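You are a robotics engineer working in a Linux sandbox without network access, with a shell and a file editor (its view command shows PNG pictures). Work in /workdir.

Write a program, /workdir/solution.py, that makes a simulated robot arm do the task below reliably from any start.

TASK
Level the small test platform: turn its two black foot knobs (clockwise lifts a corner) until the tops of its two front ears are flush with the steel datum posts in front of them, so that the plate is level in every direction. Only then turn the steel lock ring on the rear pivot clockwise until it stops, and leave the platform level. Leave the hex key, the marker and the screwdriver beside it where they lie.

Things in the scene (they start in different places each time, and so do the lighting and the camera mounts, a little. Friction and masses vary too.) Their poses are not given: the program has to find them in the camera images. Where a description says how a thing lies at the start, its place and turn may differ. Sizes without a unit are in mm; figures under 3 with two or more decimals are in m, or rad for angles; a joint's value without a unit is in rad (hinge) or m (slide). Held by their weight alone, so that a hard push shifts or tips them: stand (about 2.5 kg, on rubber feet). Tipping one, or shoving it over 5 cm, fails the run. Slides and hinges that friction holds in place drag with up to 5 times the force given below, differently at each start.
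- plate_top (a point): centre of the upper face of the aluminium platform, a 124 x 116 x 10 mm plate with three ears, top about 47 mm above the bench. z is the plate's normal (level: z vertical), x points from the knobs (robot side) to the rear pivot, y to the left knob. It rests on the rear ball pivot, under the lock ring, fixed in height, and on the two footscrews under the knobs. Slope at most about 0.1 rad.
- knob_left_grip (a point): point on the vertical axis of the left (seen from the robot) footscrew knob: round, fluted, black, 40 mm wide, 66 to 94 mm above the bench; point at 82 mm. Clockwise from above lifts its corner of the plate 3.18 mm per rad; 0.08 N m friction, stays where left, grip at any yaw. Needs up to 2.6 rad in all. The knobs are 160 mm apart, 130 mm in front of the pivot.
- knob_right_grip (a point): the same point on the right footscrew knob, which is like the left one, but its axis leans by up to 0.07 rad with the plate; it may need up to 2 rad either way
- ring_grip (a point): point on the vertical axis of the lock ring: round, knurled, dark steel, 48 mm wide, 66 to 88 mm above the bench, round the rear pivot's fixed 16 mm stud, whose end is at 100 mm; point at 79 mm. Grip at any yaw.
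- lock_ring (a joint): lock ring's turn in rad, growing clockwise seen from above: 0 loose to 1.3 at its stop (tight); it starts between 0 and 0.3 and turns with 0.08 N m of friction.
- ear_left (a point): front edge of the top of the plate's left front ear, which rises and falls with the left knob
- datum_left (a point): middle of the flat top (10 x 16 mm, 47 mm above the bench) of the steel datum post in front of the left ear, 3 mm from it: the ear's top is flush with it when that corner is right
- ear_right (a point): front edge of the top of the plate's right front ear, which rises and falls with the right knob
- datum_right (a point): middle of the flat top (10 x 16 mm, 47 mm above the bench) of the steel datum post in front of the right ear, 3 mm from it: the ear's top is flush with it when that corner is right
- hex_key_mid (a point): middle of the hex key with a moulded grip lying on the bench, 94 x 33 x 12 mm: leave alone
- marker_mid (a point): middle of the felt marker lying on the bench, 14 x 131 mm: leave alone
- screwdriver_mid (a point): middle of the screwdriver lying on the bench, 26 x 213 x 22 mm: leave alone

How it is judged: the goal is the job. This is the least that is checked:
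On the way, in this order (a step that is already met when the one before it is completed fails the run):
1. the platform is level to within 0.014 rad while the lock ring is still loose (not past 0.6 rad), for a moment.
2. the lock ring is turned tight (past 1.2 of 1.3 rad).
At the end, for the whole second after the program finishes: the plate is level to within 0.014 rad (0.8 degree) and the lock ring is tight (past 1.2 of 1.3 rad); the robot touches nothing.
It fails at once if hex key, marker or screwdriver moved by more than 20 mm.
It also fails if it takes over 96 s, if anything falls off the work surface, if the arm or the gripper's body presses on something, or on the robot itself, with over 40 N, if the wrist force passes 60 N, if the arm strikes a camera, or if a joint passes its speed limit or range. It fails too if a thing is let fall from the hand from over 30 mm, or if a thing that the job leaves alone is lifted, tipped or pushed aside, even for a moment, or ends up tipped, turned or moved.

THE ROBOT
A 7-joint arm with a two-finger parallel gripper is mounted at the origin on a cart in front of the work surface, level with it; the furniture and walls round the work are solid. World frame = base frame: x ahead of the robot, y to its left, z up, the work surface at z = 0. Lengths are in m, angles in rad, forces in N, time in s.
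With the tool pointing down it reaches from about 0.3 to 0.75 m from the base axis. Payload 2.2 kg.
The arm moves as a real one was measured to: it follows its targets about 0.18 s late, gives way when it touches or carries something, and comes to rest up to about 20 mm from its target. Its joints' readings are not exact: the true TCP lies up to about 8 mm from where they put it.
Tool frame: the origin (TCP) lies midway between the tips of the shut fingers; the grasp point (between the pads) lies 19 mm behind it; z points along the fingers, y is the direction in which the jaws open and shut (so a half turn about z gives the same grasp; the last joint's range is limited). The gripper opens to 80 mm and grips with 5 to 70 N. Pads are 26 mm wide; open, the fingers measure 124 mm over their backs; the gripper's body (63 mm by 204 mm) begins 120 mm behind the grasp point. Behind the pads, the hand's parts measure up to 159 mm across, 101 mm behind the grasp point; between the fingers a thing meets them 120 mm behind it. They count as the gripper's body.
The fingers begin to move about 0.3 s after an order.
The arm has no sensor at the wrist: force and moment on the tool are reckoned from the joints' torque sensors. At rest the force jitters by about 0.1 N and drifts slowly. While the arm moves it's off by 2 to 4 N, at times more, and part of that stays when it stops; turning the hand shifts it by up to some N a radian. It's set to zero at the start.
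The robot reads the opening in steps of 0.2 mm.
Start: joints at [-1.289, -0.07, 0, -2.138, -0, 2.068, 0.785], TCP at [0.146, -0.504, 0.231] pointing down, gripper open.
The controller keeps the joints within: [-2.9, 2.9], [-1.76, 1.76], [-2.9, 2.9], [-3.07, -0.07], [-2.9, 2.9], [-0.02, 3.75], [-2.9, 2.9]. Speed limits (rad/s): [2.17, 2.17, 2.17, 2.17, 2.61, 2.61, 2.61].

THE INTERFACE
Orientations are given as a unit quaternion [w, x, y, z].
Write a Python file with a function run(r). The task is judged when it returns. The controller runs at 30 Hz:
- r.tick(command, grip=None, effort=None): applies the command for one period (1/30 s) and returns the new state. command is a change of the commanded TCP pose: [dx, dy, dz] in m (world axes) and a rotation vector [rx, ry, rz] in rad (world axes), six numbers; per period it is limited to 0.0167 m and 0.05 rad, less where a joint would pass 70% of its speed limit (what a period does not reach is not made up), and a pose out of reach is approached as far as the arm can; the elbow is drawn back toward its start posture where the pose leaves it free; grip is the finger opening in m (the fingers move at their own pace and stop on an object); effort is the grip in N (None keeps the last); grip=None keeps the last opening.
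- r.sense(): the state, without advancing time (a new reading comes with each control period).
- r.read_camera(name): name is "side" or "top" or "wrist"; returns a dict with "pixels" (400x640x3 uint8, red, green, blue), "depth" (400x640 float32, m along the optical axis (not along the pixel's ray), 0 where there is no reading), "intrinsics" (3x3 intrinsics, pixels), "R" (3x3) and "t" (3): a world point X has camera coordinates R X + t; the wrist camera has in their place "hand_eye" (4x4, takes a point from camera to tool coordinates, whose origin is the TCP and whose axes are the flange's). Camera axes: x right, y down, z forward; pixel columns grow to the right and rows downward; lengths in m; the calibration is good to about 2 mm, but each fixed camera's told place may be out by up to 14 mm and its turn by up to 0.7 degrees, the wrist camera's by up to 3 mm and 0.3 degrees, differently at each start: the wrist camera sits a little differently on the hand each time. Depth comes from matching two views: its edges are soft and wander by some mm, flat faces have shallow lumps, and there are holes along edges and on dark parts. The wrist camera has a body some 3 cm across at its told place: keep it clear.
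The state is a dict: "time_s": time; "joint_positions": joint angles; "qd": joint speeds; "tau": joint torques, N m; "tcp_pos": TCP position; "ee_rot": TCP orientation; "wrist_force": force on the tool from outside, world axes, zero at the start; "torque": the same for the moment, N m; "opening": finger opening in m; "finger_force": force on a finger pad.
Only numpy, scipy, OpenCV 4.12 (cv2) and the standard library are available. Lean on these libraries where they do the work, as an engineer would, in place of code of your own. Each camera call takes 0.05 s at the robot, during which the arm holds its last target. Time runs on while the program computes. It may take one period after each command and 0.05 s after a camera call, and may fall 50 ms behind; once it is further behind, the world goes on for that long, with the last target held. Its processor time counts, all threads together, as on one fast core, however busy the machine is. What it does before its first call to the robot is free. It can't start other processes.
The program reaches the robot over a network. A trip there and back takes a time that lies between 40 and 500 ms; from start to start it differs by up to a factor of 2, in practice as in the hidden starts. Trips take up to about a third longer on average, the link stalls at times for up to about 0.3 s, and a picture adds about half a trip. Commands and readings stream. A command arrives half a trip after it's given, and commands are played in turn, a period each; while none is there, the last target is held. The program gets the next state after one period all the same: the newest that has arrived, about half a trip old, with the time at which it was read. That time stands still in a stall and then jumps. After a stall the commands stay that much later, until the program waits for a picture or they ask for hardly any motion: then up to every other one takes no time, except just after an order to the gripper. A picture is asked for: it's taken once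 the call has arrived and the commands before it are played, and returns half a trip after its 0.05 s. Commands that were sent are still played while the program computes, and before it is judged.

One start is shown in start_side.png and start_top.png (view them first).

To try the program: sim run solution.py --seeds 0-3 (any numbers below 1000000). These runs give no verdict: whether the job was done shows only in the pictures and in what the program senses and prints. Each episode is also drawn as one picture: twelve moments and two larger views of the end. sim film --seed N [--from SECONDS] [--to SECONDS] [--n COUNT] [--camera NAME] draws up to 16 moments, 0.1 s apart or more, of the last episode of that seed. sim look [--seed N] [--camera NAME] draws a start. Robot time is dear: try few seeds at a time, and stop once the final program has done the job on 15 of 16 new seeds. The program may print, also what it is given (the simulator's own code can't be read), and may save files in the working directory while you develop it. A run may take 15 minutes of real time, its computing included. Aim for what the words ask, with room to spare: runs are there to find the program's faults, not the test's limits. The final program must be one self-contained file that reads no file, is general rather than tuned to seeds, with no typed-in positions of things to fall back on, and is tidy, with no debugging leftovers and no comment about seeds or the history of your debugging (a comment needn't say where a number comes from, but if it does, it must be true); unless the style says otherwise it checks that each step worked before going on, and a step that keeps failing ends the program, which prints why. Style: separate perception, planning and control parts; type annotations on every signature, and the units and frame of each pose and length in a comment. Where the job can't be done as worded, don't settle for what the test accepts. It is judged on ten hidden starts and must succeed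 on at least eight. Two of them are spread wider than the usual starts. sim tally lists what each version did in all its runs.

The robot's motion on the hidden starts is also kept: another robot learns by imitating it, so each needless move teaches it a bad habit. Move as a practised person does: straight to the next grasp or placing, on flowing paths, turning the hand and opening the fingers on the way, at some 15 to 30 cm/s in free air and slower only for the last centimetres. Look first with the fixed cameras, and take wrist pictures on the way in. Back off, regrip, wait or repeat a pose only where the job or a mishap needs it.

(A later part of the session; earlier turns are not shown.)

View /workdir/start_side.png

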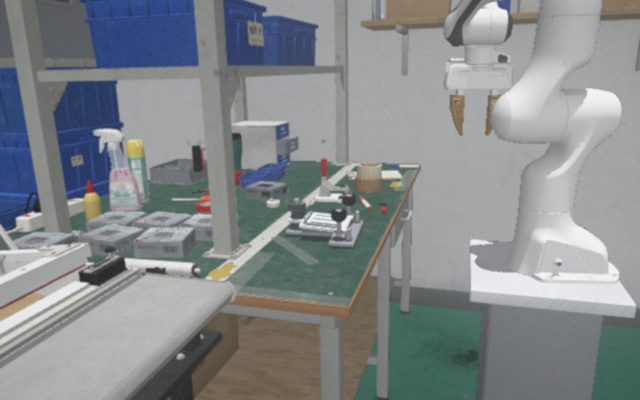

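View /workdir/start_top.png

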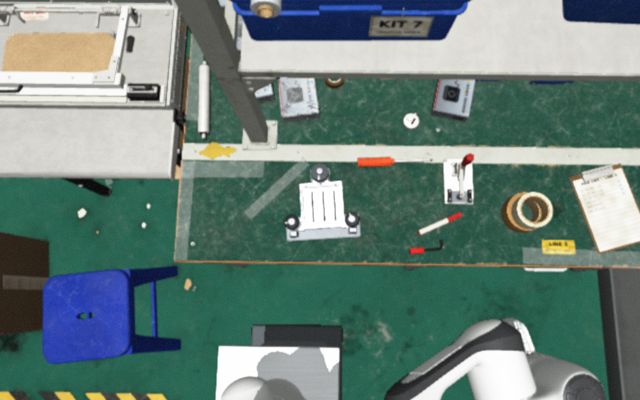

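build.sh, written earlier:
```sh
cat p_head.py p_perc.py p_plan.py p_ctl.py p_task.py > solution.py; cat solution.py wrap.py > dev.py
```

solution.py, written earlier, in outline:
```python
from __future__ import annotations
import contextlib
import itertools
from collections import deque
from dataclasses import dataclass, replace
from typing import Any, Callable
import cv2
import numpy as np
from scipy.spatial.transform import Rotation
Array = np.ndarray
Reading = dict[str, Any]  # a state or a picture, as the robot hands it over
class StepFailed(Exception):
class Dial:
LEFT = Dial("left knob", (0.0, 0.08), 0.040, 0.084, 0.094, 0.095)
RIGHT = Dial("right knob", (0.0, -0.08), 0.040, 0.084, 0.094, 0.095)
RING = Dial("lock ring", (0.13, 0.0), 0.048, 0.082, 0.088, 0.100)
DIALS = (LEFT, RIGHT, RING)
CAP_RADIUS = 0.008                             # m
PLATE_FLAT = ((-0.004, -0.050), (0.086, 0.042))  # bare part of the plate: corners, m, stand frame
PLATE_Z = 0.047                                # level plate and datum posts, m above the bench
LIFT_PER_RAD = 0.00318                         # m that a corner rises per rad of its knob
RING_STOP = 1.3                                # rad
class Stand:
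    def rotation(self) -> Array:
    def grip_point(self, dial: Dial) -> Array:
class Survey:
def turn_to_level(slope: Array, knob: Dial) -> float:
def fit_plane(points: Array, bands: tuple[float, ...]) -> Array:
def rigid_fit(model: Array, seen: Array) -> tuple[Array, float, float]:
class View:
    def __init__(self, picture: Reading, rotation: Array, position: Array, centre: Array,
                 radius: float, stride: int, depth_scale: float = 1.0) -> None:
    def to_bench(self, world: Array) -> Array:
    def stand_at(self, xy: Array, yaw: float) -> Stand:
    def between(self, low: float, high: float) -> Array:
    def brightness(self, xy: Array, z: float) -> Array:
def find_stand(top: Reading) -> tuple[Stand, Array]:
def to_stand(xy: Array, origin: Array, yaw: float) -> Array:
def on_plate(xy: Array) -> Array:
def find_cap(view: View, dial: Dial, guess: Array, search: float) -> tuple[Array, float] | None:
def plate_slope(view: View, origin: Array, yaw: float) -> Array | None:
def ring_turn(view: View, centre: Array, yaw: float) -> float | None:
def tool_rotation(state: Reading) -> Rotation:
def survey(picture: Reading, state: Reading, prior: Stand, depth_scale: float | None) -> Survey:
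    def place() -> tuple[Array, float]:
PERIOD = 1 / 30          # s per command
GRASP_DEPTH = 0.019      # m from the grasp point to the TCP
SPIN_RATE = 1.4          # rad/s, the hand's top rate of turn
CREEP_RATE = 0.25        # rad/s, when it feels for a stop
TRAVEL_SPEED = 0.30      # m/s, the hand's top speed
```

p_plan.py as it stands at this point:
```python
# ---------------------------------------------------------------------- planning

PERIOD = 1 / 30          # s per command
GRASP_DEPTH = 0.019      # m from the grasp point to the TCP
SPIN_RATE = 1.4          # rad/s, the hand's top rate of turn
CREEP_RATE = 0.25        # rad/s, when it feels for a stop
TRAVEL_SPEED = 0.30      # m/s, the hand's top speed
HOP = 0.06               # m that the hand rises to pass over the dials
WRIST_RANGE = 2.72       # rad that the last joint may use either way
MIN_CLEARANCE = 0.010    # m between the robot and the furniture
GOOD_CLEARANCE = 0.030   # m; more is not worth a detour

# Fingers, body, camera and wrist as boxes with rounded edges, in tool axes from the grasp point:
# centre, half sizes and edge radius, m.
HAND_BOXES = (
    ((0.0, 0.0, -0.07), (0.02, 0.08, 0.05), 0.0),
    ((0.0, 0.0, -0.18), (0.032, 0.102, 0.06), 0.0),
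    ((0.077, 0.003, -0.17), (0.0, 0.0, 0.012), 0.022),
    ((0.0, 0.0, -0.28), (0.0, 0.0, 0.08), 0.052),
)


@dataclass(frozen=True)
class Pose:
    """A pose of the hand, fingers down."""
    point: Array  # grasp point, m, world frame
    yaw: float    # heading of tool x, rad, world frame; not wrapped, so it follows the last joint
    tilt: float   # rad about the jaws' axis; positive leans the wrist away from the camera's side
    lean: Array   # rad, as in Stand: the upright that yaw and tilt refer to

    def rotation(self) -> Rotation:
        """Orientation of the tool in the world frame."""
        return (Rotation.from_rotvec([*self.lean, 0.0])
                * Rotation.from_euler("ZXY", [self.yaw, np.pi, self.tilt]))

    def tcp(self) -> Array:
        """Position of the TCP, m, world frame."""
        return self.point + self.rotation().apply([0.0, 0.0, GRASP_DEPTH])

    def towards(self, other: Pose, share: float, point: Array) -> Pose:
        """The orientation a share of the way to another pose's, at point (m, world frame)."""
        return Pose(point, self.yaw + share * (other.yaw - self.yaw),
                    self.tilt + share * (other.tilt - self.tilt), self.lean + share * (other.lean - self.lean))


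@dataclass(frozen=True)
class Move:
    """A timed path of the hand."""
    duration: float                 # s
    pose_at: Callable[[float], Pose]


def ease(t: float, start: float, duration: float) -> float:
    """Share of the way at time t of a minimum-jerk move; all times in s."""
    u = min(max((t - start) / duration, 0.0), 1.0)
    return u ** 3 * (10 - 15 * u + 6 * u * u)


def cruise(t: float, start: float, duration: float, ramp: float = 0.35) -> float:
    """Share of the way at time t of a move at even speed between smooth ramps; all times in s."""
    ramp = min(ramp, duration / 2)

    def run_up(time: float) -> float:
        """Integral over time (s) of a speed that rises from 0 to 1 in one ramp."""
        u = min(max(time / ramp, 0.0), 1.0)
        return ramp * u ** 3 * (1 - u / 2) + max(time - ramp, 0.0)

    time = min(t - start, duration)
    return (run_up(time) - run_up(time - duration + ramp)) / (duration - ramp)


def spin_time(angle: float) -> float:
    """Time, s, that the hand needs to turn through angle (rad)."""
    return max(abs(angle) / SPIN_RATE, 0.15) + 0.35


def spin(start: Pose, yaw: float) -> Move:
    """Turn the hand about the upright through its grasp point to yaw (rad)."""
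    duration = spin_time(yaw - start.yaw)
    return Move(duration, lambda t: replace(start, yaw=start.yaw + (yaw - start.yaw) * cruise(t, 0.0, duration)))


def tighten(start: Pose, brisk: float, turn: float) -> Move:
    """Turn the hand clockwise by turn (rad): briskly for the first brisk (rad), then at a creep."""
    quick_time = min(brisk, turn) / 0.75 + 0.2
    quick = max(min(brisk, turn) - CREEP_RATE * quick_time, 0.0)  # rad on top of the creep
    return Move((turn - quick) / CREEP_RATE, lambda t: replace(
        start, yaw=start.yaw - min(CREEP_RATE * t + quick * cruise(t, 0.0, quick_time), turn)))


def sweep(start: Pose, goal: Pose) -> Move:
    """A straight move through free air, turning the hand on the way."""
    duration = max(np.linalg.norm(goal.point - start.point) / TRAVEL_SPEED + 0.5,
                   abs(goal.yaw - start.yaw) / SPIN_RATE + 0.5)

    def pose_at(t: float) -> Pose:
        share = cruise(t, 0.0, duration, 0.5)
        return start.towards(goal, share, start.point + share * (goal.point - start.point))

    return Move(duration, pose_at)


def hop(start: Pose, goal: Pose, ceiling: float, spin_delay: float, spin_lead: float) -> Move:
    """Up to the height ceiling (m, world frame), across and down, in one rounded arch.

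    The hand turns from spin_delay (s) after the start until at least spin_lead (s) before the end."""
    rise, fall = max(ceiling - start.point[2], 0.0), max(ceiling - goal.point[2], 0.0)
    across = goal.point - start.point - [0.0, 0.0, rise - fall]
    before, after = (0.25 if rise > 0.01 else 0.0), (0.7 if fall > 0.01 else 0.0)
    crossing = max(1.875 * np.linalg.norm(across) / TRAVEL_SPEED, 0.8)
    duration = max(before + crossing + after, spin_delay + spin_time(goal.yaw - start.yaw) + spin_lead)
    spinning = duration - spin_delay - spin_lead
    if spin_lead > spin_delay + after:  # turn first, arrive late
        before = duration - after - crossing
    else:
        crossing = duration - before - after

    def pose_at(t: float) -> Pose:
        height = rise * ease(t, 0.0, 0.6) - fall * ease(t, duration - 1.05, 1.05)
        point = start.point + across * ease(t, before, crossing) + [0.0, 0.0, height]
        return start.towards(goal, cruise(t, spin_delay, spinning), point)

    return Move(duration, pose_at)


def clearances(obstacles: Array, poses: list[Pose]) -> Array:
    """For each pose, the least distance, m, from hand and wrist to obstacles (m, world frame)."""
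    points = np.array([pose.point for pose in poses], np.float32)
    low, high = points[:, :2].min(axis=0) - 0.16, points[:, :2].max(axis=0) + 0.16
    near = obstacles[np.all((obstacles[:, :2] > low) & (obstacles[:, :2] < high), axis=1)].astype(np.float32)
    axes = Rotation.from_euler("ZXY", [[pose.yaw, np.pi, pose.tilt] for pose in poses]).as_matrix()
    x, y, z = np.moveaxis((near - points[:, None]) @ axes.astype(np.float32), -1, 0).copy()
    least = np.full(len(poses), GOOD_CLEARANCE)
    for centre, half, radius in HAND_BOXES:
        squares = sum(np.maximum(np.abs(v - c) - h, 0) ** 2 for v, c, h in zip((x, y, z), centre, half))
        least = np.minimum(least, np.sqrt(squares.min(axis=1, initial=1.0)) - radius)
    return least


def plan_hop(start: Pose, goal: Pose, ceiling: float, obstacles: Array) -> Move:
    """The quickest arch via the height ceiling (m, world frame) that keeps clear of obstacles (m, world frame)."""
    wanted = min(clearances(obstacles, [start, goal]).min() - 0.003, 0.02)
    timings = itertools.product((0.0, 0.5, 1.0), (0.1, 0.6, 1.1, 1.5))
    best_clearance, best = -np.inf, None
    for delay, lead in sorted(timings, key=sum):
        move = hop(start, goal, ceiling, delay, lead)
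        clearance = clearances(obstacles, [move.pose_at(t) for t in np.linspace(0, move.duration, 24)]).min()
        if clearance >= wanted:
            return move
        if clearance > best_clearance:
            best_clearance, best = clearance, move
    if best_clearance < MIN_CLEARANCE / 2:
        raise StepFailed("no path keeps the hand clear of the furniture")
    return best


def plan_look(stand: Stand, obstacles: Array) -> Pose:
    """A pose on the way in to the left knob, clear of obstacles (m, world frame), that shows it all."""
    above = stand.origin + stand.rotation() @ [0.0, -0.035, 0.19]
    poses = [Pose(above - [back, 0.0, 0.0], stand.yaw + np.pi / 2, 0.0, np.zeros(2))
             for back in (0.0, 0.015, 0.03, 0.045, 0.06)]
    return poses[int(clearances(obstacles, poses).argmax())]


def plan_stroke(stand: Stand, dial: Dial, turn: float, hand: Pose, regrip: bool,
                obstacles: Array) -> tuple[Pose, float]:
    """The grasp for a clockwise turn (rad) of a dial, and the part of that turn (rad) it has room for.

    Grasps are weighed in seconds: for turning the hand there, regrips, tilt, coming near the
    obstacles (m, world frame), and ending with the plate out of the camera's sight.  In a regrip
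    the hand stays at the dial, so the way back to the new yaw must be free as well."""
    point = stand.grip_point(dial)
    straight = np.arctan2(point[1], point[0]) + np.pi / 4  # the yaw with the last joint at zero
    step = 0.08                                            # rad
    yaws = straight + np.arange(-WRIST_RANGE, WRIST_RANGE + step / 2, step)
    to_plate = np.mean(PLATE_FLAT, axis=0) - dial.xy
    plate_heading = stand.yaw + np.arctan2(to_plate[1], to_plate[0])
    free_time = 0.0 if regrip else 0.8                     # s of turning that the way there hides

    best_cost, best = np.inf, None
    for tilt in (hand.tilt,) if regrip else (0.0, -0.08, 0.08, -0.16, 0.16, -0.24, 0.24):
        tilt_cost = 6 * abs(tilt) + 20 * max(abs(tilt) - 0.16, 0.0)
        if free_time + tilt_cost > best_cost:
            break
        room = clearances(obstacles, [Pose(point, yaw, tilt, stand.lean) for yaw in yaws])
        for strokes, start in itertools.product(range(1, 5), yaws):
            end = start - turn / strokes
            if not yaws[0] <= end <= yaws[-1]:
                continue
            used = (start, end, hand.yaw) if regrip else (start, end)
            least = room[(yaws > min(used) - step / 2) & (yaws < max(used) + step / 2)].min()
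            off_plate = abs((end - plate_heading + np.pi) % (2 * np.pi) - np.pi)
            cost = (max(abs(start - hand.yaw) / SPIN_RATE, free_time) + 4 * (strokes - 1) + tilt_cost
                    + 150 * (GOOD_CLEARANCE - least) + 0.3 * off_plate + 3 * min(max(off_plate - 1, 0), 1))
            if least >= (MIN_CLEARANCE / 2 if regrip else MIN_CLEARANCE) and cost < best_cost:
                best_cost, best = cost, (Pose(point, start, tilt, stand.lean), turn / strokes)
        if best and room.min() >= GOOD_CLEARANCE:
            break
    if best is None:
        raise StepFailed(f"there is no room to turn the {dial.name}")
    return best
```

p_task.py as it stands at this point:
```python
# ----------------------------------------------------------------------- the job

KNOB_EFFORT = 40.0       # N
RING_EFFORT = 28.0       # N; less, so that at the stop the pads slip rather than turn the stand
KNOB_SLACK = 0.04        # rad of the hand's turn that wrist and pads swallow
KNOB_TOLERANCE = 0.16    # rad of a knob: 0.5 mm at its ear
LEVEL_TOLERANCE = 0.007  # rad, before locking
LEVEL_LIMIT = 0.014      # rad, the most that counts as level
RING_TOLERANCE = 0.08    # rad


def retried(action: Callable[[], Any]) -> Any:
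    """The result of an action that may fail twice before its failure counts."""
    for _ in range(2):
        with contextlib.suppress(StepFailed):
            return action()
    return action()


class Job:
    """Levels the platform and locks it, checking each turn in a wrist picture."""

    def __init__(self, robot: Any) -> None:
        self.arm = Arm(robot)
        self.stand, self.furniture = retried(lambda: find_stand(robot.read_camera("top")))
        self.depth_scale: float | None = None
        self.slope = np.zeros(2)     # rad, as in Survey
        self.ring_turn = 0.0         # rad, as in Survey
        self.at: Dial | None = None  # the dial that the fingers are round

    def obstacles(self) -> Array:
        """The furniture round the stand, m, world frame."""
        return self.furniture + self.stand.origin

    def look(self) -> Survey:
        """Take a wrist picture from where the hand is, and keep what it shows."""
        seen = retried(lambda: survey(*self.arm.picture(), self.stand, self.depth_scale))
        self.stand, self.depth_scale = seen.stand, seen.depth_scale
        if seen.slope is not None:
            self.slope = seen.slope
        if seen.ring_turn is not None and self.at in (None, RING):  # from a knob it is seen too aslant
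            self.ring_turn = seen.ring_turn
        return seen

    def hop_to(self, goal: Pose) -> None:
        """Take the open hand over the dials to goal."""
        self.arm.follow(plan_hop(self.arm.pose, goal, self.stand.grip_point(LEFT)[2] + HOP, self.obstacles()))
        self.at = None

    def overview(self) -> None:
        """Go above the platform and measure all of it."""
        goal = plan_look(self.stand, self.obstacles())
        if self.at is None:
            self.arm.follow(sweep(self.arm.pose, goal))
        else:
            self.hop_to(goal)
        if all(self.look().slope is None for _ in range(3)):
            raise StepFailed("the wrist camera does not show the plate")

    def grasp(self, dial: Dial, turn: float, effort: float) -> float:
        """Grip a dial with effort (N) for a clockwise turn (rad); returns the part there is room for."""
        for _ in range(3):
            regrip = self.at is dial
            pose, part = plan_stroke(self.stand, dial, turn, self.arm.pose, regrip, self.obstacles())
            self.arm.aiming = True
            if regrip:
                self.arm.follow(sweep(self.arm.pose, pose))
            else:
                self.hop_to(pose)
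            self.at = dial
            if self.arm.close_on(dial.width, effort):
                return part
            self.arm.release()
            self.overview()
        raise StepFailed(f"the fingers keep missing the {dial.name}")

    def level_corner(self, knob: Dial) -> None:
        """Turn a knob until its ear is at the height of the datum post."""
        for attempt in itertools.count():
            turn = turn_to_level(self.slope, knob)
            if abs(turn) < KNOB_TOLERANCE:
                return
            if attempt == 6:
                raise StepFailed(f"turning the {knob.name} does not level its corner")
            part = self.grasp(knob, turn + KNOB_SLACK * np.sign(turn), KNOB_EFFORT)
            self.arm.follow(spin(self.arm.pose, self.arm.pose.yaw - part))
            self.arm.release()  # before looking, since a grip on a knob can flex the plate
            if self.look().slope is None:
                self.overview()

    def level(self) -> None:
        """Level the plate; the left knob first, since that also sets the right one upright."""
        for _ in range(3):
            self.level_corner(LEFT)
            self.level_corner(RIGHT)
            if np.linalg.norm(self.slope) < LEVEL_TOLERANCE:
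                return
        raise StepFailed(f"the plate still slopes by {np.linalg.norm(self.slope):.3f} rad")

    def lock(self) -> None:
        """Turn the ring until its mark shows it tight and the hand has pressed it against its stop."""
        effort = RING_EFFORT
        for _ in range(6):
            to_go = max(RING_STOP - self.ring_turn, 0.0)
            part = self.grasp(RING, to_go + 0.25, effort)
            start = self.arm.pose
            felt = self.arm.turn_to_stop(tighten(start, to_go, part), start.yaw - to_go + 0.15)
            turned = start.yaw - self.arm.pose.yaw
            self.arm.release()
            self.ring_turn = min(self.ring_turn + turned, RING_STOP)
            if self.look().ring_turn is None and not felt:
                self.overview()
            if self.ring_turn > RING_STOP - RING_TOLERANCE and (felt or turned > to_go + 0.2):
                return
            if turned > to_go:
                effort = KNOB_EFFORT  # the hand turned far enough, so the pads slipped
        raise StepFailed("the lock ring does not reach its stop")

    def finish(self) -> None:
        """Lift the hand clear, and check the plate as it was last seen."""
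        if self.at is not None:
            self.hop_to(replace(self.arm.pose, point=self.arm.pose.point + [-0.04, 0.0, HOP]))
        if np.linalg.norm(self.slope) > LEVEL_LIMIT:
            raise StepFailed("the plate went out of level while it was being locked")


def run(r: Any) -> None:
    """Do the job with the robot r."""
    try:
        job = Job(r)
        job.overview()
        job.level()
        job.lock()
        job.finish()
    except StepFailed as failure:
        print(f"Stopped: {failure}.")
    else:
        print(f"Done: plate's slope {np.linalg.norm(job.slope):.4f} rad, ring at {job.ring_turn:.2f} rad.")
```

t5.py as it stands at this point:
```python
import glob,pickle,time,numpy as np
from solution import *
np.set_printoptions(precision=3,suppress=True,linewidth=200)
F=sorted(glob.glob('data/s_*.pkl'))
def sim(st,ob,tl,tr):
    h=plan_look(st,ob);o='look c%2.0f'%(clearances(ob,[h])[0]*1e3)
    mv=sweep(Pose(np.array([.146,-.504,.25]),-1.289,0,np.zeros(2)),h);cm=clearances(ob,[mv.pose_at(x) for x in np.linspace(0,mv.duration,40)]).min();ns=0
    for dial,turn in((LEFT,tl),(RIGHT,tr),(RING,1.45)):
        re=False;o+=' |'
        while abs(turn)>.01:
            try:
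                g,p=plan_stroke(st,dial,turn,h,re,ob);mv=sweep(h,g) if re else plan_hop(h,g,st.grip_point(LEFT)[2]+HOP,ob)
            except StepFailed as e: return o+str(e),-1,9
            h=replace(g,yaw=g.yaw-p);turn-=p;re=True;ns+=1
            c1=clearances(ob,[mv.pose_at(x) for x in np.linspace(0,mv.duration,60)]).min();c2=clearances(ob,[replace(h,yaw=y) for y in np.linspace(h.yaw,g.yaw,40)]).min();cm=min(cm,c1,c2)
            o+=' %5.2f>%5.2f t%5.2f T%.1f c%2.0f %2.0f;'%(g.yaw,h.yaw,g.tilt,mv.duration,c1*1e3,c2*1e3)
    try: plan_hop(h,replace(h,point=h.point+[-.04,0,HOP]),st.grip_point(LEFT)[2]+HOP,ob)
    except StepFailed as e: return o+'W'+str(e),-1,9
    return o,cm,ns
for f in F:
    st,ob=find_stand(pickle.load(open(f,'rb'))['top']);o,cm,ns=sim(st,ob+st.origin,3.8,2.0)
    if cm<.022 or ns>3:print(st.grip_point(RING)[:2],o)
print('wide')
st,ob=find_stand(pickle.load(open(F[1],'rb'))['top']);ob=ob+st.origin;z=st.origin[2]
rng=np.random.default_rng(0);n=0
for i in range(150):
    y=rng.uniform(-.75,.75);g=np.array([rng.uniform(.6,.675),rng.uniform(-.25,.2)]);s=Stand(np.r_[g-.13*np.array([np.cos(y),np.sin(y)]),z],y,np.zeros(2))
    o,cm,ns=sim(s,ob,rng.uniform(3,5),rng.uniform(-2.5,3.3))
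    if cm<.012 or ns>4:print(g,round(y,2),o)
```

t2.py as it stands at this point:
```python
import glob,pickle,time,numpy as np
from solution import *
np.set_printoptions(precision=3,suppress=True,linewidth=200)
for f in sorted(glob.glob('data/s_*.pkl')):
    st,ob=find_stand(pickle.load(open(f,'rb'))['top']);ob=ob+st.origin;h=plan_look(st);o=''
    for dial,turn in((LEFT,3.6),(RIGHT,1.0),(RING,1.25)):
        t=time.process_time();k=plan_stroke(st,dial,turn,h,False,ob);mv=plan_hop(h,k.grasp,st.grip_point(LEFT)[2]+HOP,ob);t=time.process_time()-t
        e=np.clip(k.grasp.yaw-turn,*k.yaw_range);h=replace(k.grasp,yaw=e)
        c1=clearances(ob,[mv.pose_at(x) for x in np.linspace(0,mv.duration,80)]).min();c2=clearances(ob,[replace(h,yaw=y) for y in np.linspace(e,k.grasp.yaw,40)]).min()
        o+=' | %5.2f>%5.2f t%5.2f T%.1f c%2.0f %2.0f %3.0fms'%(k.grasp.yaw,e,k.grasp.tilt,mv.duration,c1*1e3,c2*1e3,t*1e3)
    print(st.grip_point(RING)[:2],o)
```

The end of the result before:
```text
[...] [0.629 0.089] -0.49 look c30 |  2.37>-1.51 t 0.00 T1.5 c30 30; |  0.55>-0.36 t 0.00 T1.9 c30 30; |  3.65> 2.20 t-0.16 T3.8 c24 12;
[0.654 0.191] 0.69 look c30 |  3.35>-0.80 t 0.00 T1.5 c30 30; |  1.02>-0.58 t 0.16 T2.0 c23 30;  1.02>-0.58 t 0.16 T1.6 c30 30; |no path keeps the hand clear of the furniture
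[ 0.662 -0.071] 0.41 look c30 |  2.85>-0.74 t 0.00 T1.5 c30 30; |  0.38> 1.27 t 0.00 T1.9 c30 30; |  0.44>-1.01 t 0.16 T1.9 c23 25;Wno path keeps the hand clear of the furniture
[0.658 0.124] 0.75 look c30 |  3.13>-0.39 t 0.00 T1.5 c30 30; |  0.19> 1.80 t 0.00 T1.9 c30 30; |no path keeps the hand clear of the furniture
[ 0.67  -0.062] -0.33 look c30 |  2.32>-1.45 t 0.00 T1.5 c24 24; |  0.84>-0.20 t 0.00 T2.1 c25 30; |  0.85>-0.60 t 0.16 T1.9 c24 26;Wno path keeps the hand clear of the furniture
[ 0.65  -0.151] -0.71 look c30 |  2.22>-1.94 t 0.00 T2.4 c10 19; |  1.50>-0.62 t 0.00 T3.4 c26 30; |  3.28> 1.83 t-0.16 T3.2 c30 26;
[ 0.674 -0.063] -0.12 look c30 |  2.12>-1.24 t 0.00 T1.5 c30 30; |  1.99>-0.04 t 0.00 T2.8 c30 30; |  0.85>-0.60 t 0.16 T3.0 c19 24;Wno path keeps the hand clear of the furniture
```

```bash
cd /workdir; sim film --seed 5 --from 19.5 --to 23.5 --n 4 --camera side; python3 - <<'E'
import pickle,glob,cv2,numpy as np
d=pickle.load(open(sorted(glob.glob('data/s_*'))[0],'rb'))
a=cv2.resize(d['side']['pixels'][0:150,420:550,::-1],None,fx=5,fy=5,interpolation=cv2.INTER_CUBIC)
b=cv2.imread('pics/film_36_5.png');b=cv2.resize(b[790:940,770:930],None,fx=5,fy=5,interpolation=cv2.INTER_CUBIC)
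cv2.imwrite('pics/a.png',np.hstack([a,b]))
E
ls -t pics | head -3
```

View /workdir/pics/a.png

```text
picture: /workdir/pics/part_0_5.png
a.png
part_0_5.png
b.png
```

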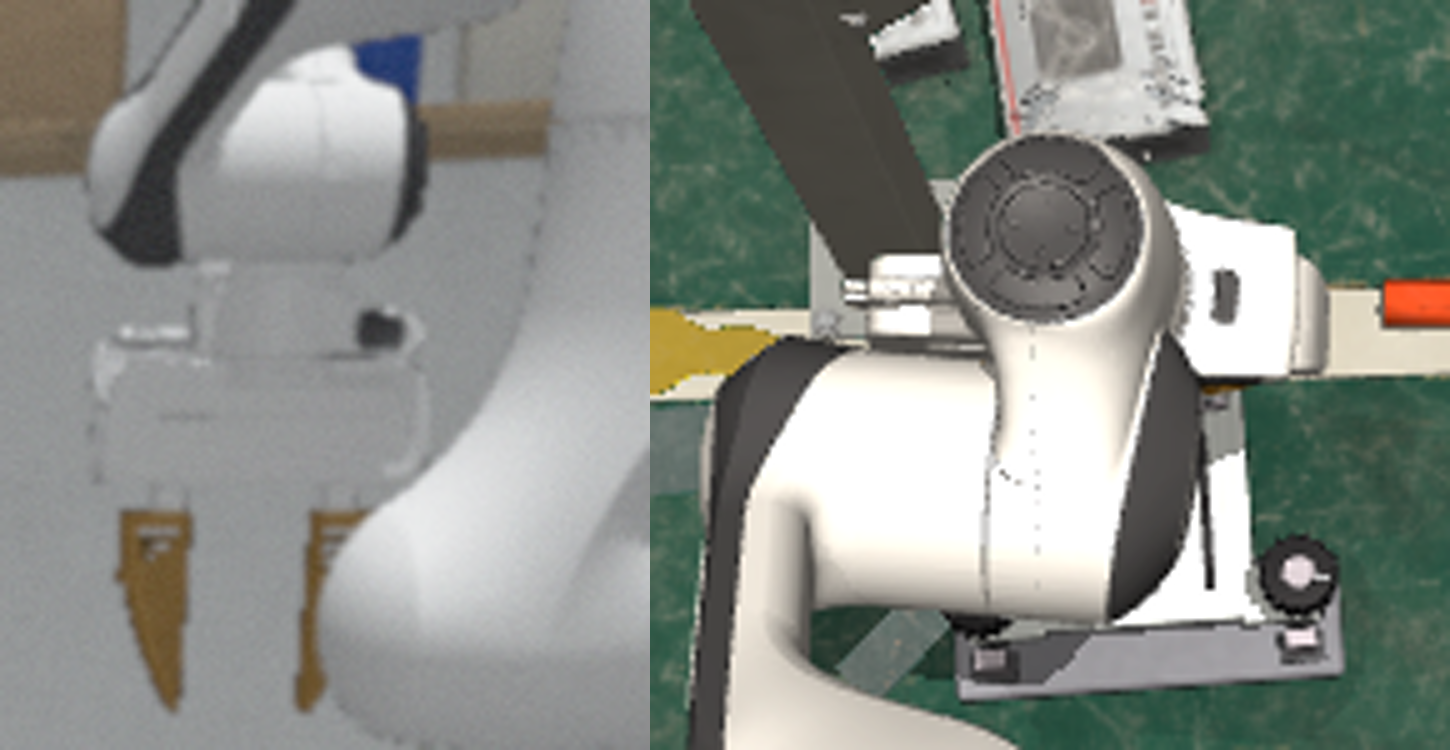

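```bash
cd /workdir; python3 - <<'E'
s=open('p_plan.py').read()
s=s.replace("((0.0, 0.0, -0.18), (0.032, 0.102, 0.06), 0.0)","((0.0, 0.0, -0.175), (0.032, 0.102, 0.055), 0.0)")
s=s.replace("spin_delay: float, spin_lead: float) -> Move:","spin_delay: float, spin_lead: float, bow: float) -> Move:")
s=s.replace("""    The hand turns from spin_delay (s) after the start until at least spin_lead (s) before the end.\"\"\"""","""    The hand turns from spin_delay (s) after the start until spin_lead (s) before the end, and
    halfway across it is drawn towards the robot by bow (m).\"\"\"""")
s=s.replace("1.875 * np.linalg.norm(across) / TRAVEL_SPEED","1.875 * (np.linalg.norm(across) + bow) / TRAVEL_SPEED")
s=s.replace("""        point = start.point + across * ease(t, before, crossing) + [0.0, 0.0, height]
""","""        share = ease(t, before, crossing)
        point = start.point + across * share + [-bow * np.sin(np.pi * share), 0.0, height]
""")
i=s.index('def plan_hop');j=s.index('def plan_look')
s=s[:i]+'''def first_clear(moves: Iterable[Move], obstacles: Array) -> tuple[Move, float]:
    """The first move that keeps well clear of obstacles (m, world frame), or else the clearest.

    Also returns its clearance, m."""
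    best, best_clearance = None, -np.inf
    for move in moves:
        room = clearances(obstacles, [move.pose_at(t) for t in np.linspace(0, move.duration, 24)])
        if room.min() >= min(room[0] - 0.003, room[-1] - 0.003, 0.02) and room.min() >= MIN_CLEARANCE / 2:
            return move, room.min()
        if room.min() > best_clearance:
            best, best_clearance = move, room.min()
    return best, best_clearance


def plan_hop(start: Pose, goal: Pose, ceiling: float, obstacles: Array) -> Move:
    """The quickest arch via the height ceiling that keeps clear of obstacles (both m, world frame)."""
    shapes = sorted(itertools.product((0.0, 0.5, 1.0), (0.1, 0.6, 1.1, 1.5), (0.0, 0.04, 0.08)),
                    key=lambda shape: shape[0] + shape[1] + 8 * shape[2])
    move, clearance = first_clear((hop(start, goal, ceiling, *shape) for shape in shapes), obstacles)
    if clearance < MIN_CLEARANCE / 2:
        raise StepFailed("no path keeps the hand clear of the furniture")
    return move


def plan_retreat(start: Pose, obstacles: Array) -> Move:
    """Lift the open hand off a dial, as high as the obstacles (m, world frame) allow."""
    lifts = (replace(start, point=start.point + [0.0, 0.0, rise]) for rise in (HOP, 0.75 * HOP, 0.5 * HOP, 0.0))
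    return next((move for lift in lifts for move in [sweep(start, lift)]
                 if clearances(obstacles, [lift])[0] >= min(clearances(obstacles, [start])[0] - 0.003, 0.02)))


'''+s[j:]
i=s.index('def plan_retreat');j=s.index('def plan_look')
s=s[:i]+'''def plan_retreat(start: Pose, obstacles: Array) -> Move:
    """Lift the open hand off a dial, as high as the obstacles (m, world frame) allow."""
    poses = [replace(start, point=start.point + [0.0, 0.0, rise]) for rise in np.linspace(0.0, HOP, 7)]
    room = clearances(obstacles, poses)
    free = np.logical_and.accumulate(room >= min(room[0] - 0.003, 0.02))
    return sweep(start, poses[free.sum() - 1])


'''+s[j:]
i=s.index('def first_clear');j=s.index('def plan_retreat')
s=s[:i]+'''def plan_hop(start: Pose, goal: Pose, ceiling: float, obstacles: Array) -> Move:
    """The quickest arch via the height ceiling that keeps clear of obstacles (both m, world frame)."""
    wanted = min(clearances(obstacles, [start, goal]).min() - 0.003, 0.02)
    shapes = itertools.product((0.0, 0.5, 1.0), (0.1, 0.6, 1.1, 1.5), (0.0, 0.04, 0.08))  # as in hop()
    best_clearance, best = -np.inf, None
    for shape in sorted(shapes, key=lambda shape: shape[0] + shape[1] + 8 * shape[2]):
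        move = hop(start, goal, ceiling, *shape)
        clearance = clearances(obstacles, [move.pose_at(t) for t in np.linspace(0, move.duration, 30)]).min()
        if clearance >= wanted:
            return move
        if clearance > best_clearance:
            best_clearance, best = clearance, move
    if best_clearance < MIN_CLEARANCE / 2:
        raise StepFailed("no path keeps the hand clear of the furniture")
    return best


'''+s[j:]
s=s.replace("least = room[(yaws > min(used) - step / 2) & (yaws < max(used) + step / 2)].min()","least = room[(yaws > min(used) - 0.9 * step) & (yaws < max(used) + 0.9 * step)].min()")
s=s.replace("HOP = 0.06   ","HOP = 0.055  ")
open('p_plan.py','w').write(s)
s=open('p_task.py').read()
s=s.replace("""        if self.at is not None:
            self.hop_to(replace(self.arm.pose, point=self.arm.pose.point + [-0.04, 0.0, HOP]))
""","""        if self.at is not None:
            self.arm.follow(plan_retreat(self.arm.pose, self.obstacles()))
""")
s=s.replace("to_go + 0.25, effort","to_go + RING_OVERRUN, effort").replace("turned > to_go + 0.2)","turned > to_go + 0.8 * RING_OVERRUN)")
s=s.replace("RING_TOLERANCE = 0.08    # rad\n","RING_TOLERANCE = 0.08    # rad\nRING_OVERRUN = 0.18      # rad that the hand may be sent past the expected stop\n")
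open('p_task.py','w').write(s)
s=open('t5.py').read()
s=s.replace("try: plan_hop(h,replace(h,point=h.point+[-.04,0,HOP]),st.grip_point(LEFT)[2]+HOP,ob)","try: m=plan_retreat(h,ob);up=m.pose_at(9).point[2]-h.point[2];o+=' up %.3f'%up;ns+=5*(up<.035)").replace('1.45','1.35')
open('t5.py','w').write(s)
E
sh build.sh; OMP_NUM_THREADS=1 python3 t5.py
```

```text
[ 0.675 -0.101] look c30 |  2.26>-1.54 t 0.00 T1.5 c30 30; |  1.75>-0.25 t 0.00 T2.8 c30 30; |  3.36> 2.01 t-0.16 T3.0 c24 19; up 0.037
[0.633 0.018] look c30 |  2.86>-0.94 t 0.00 T1.5 c30 30; |  2.31> 0.31 t 0.00 T2.8 c30 30; |  1.05>-0.30 t 0.16 T1.9 c24 19; up 0.018
[ 0.663 -0.052] look c30 |  2.67>-1.13 t 0.00 T1.5 c30 30; |  2.14> 0.14 t 0.00 T2.8 c30 30; |  1.19>-0.16 t 0.16 T1.9 c23 22; up 0.055
[0.655 0.007] look c30 |  2.89>-0.91 t 0.00 T1.5 c30 30; |  2.36> 0.36 t 0.00 T2.8 c30 30; |  0.96>-0.39 t 0.16 T1.9 c21 17; up 0.055
[ 0.67  -0.066] look c30 |  0.98>-0.92 t 0.16 T1.5 c29 30;  0.98>-0.92 t 0.16 T1.9 c30 30; |  1.54>-0.46 t 0.00 T2.2 c30 30; |  3.41> 2.06 t-0.08 T4.2 c22 15; up 0.055
[0.652 0.077] look c30 |  2.54>-1.26 t 0.00 T1.5 c30 30; |  2.01> 0.01 t 0.00 T2.8 c30 30; |  3.62> 2.27 t-0.16 T3.0 c20 17; up 0.018
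[ 0.613 -0.155] look c30 |  2.77>-1.03 t 0.00 T1.5 c30 30; |  2.16> 0.16 t 0.00 T2.7 c30 30; | -0.82>-2.17 t 0.00 T1.9 c30 30; up 0.055
[ 0.649 -0.121] look c30 |  2.63>-1.17 t 0.00 T1.5 c30 30; |  2.10> 0.10 t 0.00 T2.8 c30 30; |  0.44>-0.91 t 0.16 T1.9 c20 30; up 0.055
[0.63  0.066] look c30 |  2.54>-1.26 t 0.00 T1.5 c30 30; |  2.00>-0.00 t 0.00 T2.8 c30 30; |  3.61> 2.26 t-0.16 T3.0 c24 13; up 0.055
[ 0.609 -0.203] look c30 |  2.68>-1.12 t 0.00 T1.5 c30 30; |  2.17> 0.17 t 0.00 T2.8 c30 30; | -0.90>-2.25 t 0.00 T1.9 c30 30; up 0.055
wide
[ 0.665 -0.006] -0.49 look c30 |  0.52>-1.28 t 0.16 T1.5 c30 30;  0.52>-1.28 t 0.16 T1.8 c30 30; | -0.21>-0.16 t 0.00 T2.0 c30 30; |  1.26>-0.09 t 0.16 T2.0 c11 14; up 0.055
[ 0.67  -0.052] 0.19 look c30 |  3.03>-1.88 t 0.00 T1.5 c30 30; |  0.67> 0.27 t 0.00 T2.3 c30 30; |  0.95>-0.40 t 0.16 T1.9 c20 23; up 0.009
[0.602 0.074] 0.17 look c30 |  2.10>-0.93 t 0.00 T1.5 c30 30; |  2.17> 0.27 t 0.00 T2.7 c30 30; |  3.63> 2.28 t-0.16 T2.8 c20 23; up 0.027
[0.661 0.032] -0.13 look c30 |  3.26>-1.66 t 0.00 T1.7 c30 30; | -0.39>-0.04 t 0.00 T1.9 c30 30; |  3.55> 3.10 t-0.16 T4.0 c30 21;  3.55> 3.10 t-0.16 T0.8 c21 21;  3.55> 3.10 t-0.16 T0.8 c21 21; up 0.018
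[0.672 0.11 ] -0.48 look c30 |  2.45>-1.51 t 0.00 T1.5 c30 30; |  1.85>-0.37 t 0.00 T2.9 c30 30; |  3.27> 2.59 t-0.24 T4.9 c 9 16;  3.27> 2.59 t-0.24 T1.0 c16 16; up 0.037
[0.629 0.089] -0.49 look c30 |  2.37>-1.51 t 0.00 T1.5 c30 30; |  0.55>-0.36 t 0.00 T1.9 c30 30; |  3.65> 2.30 t-0.16 T3.8 c24 18; up 0.027
[0.653 0.073] -0.73 look c30 |  2.73>-1.56 t 0.00 T1.8 c30 30; |  0.42>-0.62 t 0.00 T1.9 c30 30; |  3.62> 2.94 t-0.16 T4.0 c20 23;  3.62> 2.94 t-0.16 T1.0 c23 23; up 0.018
[0.657 0.061] 0.51 look c30 |  3.24>-1.59 t 0.00 T1.5 c30 30; |  2.90> 0.63 t 0.00 T3.7 c30 30; |  3.60> 2.92 t-0.16 T3.1 c21 17;  3.60> 2.92 t-0.16 T1.0 c17 17; up 0.018
[ 0.662 -0.071] 0.41 look c30 |  2.85>-0.74 t 0.00 T1.5 c30 30; |  0.38> 1.27 t 0.00 T1.9 c30 30; |  0.36>-0.99 t 0.16 T1.9 c24 25; up 0.027
[0.633 0.098] 0.65 look c30 |  3.36>-0.65 t 0.00 T1.5 c30 30; |  0.31> 1.75 t 0.00 T1.9 c30 30; |  3.66> 2.31 t-0.16 T2.2 c30 23; up 0.027
[0.621 0.079] -0.53 look c30 |  2.60>-1.54 t 0.00 T1.6 c30 30; |  2.30>-0.41 t 0.00 T3.2 c30 30; |  3.63> 2.28 t-0.16 T3.8 c27 15; up 0.027
[0.654 0.054] -0.74 look c30 |  2.70>-1.61 t 0.00 T1.8 c23 16; |  0.87>-0.62 t 0.00 T2.2 c30 30; |  3.59> 2.91 t-0.16 T4.5 c30 18;  3.59> 2.91 t-0.16 T1.0 c18 18; up 0.018
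[0.618 0.076] -0.25 look c30 |  2.41>-1.54 t 0.00 T1.5 c30 30; | -0.83> 0.81 t 0.00 T2.0 c30 30; |  3.63> 2.28 t-0.16 T2.5 c23 15; up 0.027
[0.642 0.041] -0.34 look c30 |  1.95>-1.45 t 0.00 T1.5 c30 30; | -1.60> 0.70 t 0.00 T1.9 c30 30; |  3.57> 2.89 t-0.16 T3.0 c26 24;  3.57> 2.89 t-0.16 T1.0 c24 24; up 0.027
```

```bash
cd /workdir; cat > v8.py <<'E'
import glob,pickle,numpy as np,cv2
from solution import *
F=sorted(glob.glob('data/s_*.pkl'));ims=[]
for f in(F[1],F[14]):
    st,ob=find_stand(pickle.load(open(f,'rb'))['top']);ob=ob+st.origin;im=np.full((700,800,3),255,np.uint8)
    for p in ob:
        cv2.circle(im,(int((p[0]-.55)*1000),int((.68-p[2])*1000)),2,(0,0,200) if p[1]>.04 else(200,0,0),-1)
        cv2.circle(im,(int(520-p[1]*800),int((.68-p[2])*1000)),2,(0,120,0),-1)
    for z in np.arange(.1,.7,.1):cv2.putText(im,'%.1f'%z,(0,int((.68-z)*1000)),0,.4,0)
    for x in(.6,.7,.8):cv2.putText(im,'|%.1f'%x,(int((x-.55)*1000),690),0,.4,0)
    ims.append(im)
cv2.imwrite('pics/a.png',np.hstack(ims))
E
python3 v8.py
```

View /workdir/pics/a.png

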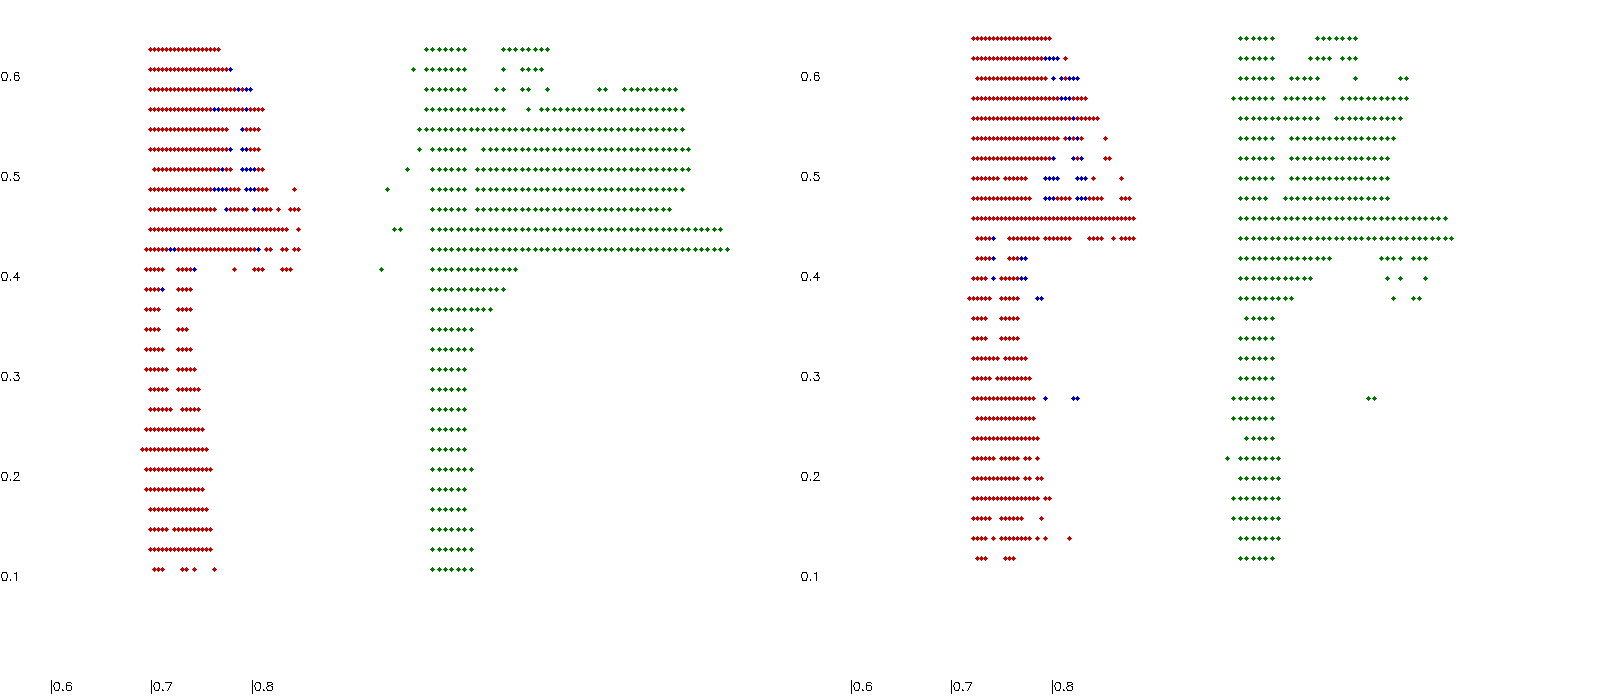

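```bash
cd /workdir; python3 - <<'E'
s=open('p_plan.py').read()
s=s.replace('''    """Lift the open hand off a dial, as high as the obstacles (m, world frame) allow."""
    poses = [replace(start, point=start.point + [0.0, 0.0, rise]) for rise in np.linspace(0.0, HOP, 7)]''','''    """Draw the open hand back along its fingers, as far as the obstacles (m, world frame) allow."""
    poses = [replace(start, point=start.point + start.rotation().apply([0.0, 0.0, -back]))
             for back in np.linspace(0.0, HOP, 7)]''')
s=s.replace("room >= min(room[0] - 0.003, 0.02))","room >= min(room[0] - 0.003, MIN_CLEARANCE))")
open('p_plan.py','w').write(s)
E
sh build.sh; OMP_NUM_THREADS=1 python3 t5.py | grep -o 'up.*' | sort | uniq -c; sim run dev.py --seeds 12-15
```

```text
      1 up 0.053
      9 up 0.054
      3 up 0.055
seed 12: ran (30.84 s, 0.22 s of it while the program computed)
  peaks (forces smoothed over 0.04 s; joint_speed as a share of its limit): {'wrist_N': 9.16, 'joint_speed': 0.7}
  printed:
      3.12 None ([0.0872, -0.0215], 4.11, 3.02) 0.197 tilt 0.0
      8.00 left knob ([0.0621, 0.0189], 2.06, 3.01) None tilt 0.16
      13.43 left knob ([0.037, 0.0589], 0.03, 2.99) None tilt 0.16
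      20.48 right knob ([0.0023, 0.0002], 0.09, 0.1) None tilt 0.0
      felt True 0.082
      28.90 lock ring ([0.0007, -0.0007], 0.05, 0.01) 1.348 tilt -0.08
    Done: plate's slope 0.0010 rad, ring at 1.35 rad.
    tag 05681356
seed 13: ran (24.3 s, 0.12 s of it while the program computed)
  peaks (forces smoothed over 0.04 s; joint_speed as a share of its limit): {'wrist_N': 10.81, 'joint_speed': 0.62}
  printed:
      3.35 None ([0.0545, -0.0858], 4.39, 0.07) 0.169 tilt 0.0
      10.20 left knob ([0.0005, -0.0007], 0.04, 0.0) 0.185 tilt 0.0
      felt False -0.475
      18.18 lock ring ([0.0022, -0.0035], 0.18, 0.0) 0.816 tilt -0.08
      felt True 0.089
      22.21 lock ring ([0.002, -0.0044], 0.19, -0.03) 1.334 tilt -0.08
    Done: plate's slope 0.0049 rad, ring at 1.33 rad.
    tag 059ac6b6
seed 14: ran (22.73 s, 0.07 s of it while the program computed)
  peaks (forces smoothed over 0.04 s; joint_speed as a share of its limit): {'wrist_N': 11.27, 'joint_speed': 0.68}
  printed:
      3.33 None ([0.0656, -0.0383], 3.64, 1.72) 0.208 tilt 0.0
      9.38 left knob ([0.0188, 0.0336], -0.08, 1.61) None tilt 0.0
      14.99 right knob ([-0.0018, 0.0004], -0.08, -0.06) None tilt 0.0
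      felt True 0.111
      20.64 lock ring ([-0.0008, -0.0011], -0.01, -0.06) 1.271 tilt 0.16
    Done: plate's slope 0.0013 rad, ring at 1.27 rad.
    tag 056fb1d8
seed 15: ran (26.02 s, 0.07 s of it while the program computed)
  peaks (forces smoothed over 0.04 s; joint_speed as a share of its limit): {'wrist_N': 8.68, 'joint_speed': 0.64}
  printed:
      3.11 None ([0.0688, -0.0191], 3.29, 2.33) 0.165 tilt 0.0
      9.24 left knob ([0.0298, 0.0444], 0.1, 2.34) None tilt 0.0
      15.80 right knob ([0.0047, -0.0011], 0.22, 0.16) None tilt 0.0
      18.40 right knob ([-0.0008, -0.0034], 0.05, -0.12) None tilt 0.0
      felt True 0.113
      23.97 lock ring ([-0.0013, -0.004], 0.04, -0.15) 1.328 tilt 0.0
    Done: plate's slope 0.0042 rad, ring at 1.33 rad.
    tag 0586486b
seed 12 drawn, picture: /workdir/pics/film_40_12.png
seed 13 drawn, picture: /workdir/pics/film_40_13.png
seed 14 drawn, picture: /workdir/pics/film_40_14.png
seed 15 drawn, picture: /workdir/pics/film_40_15.png
4 run
```

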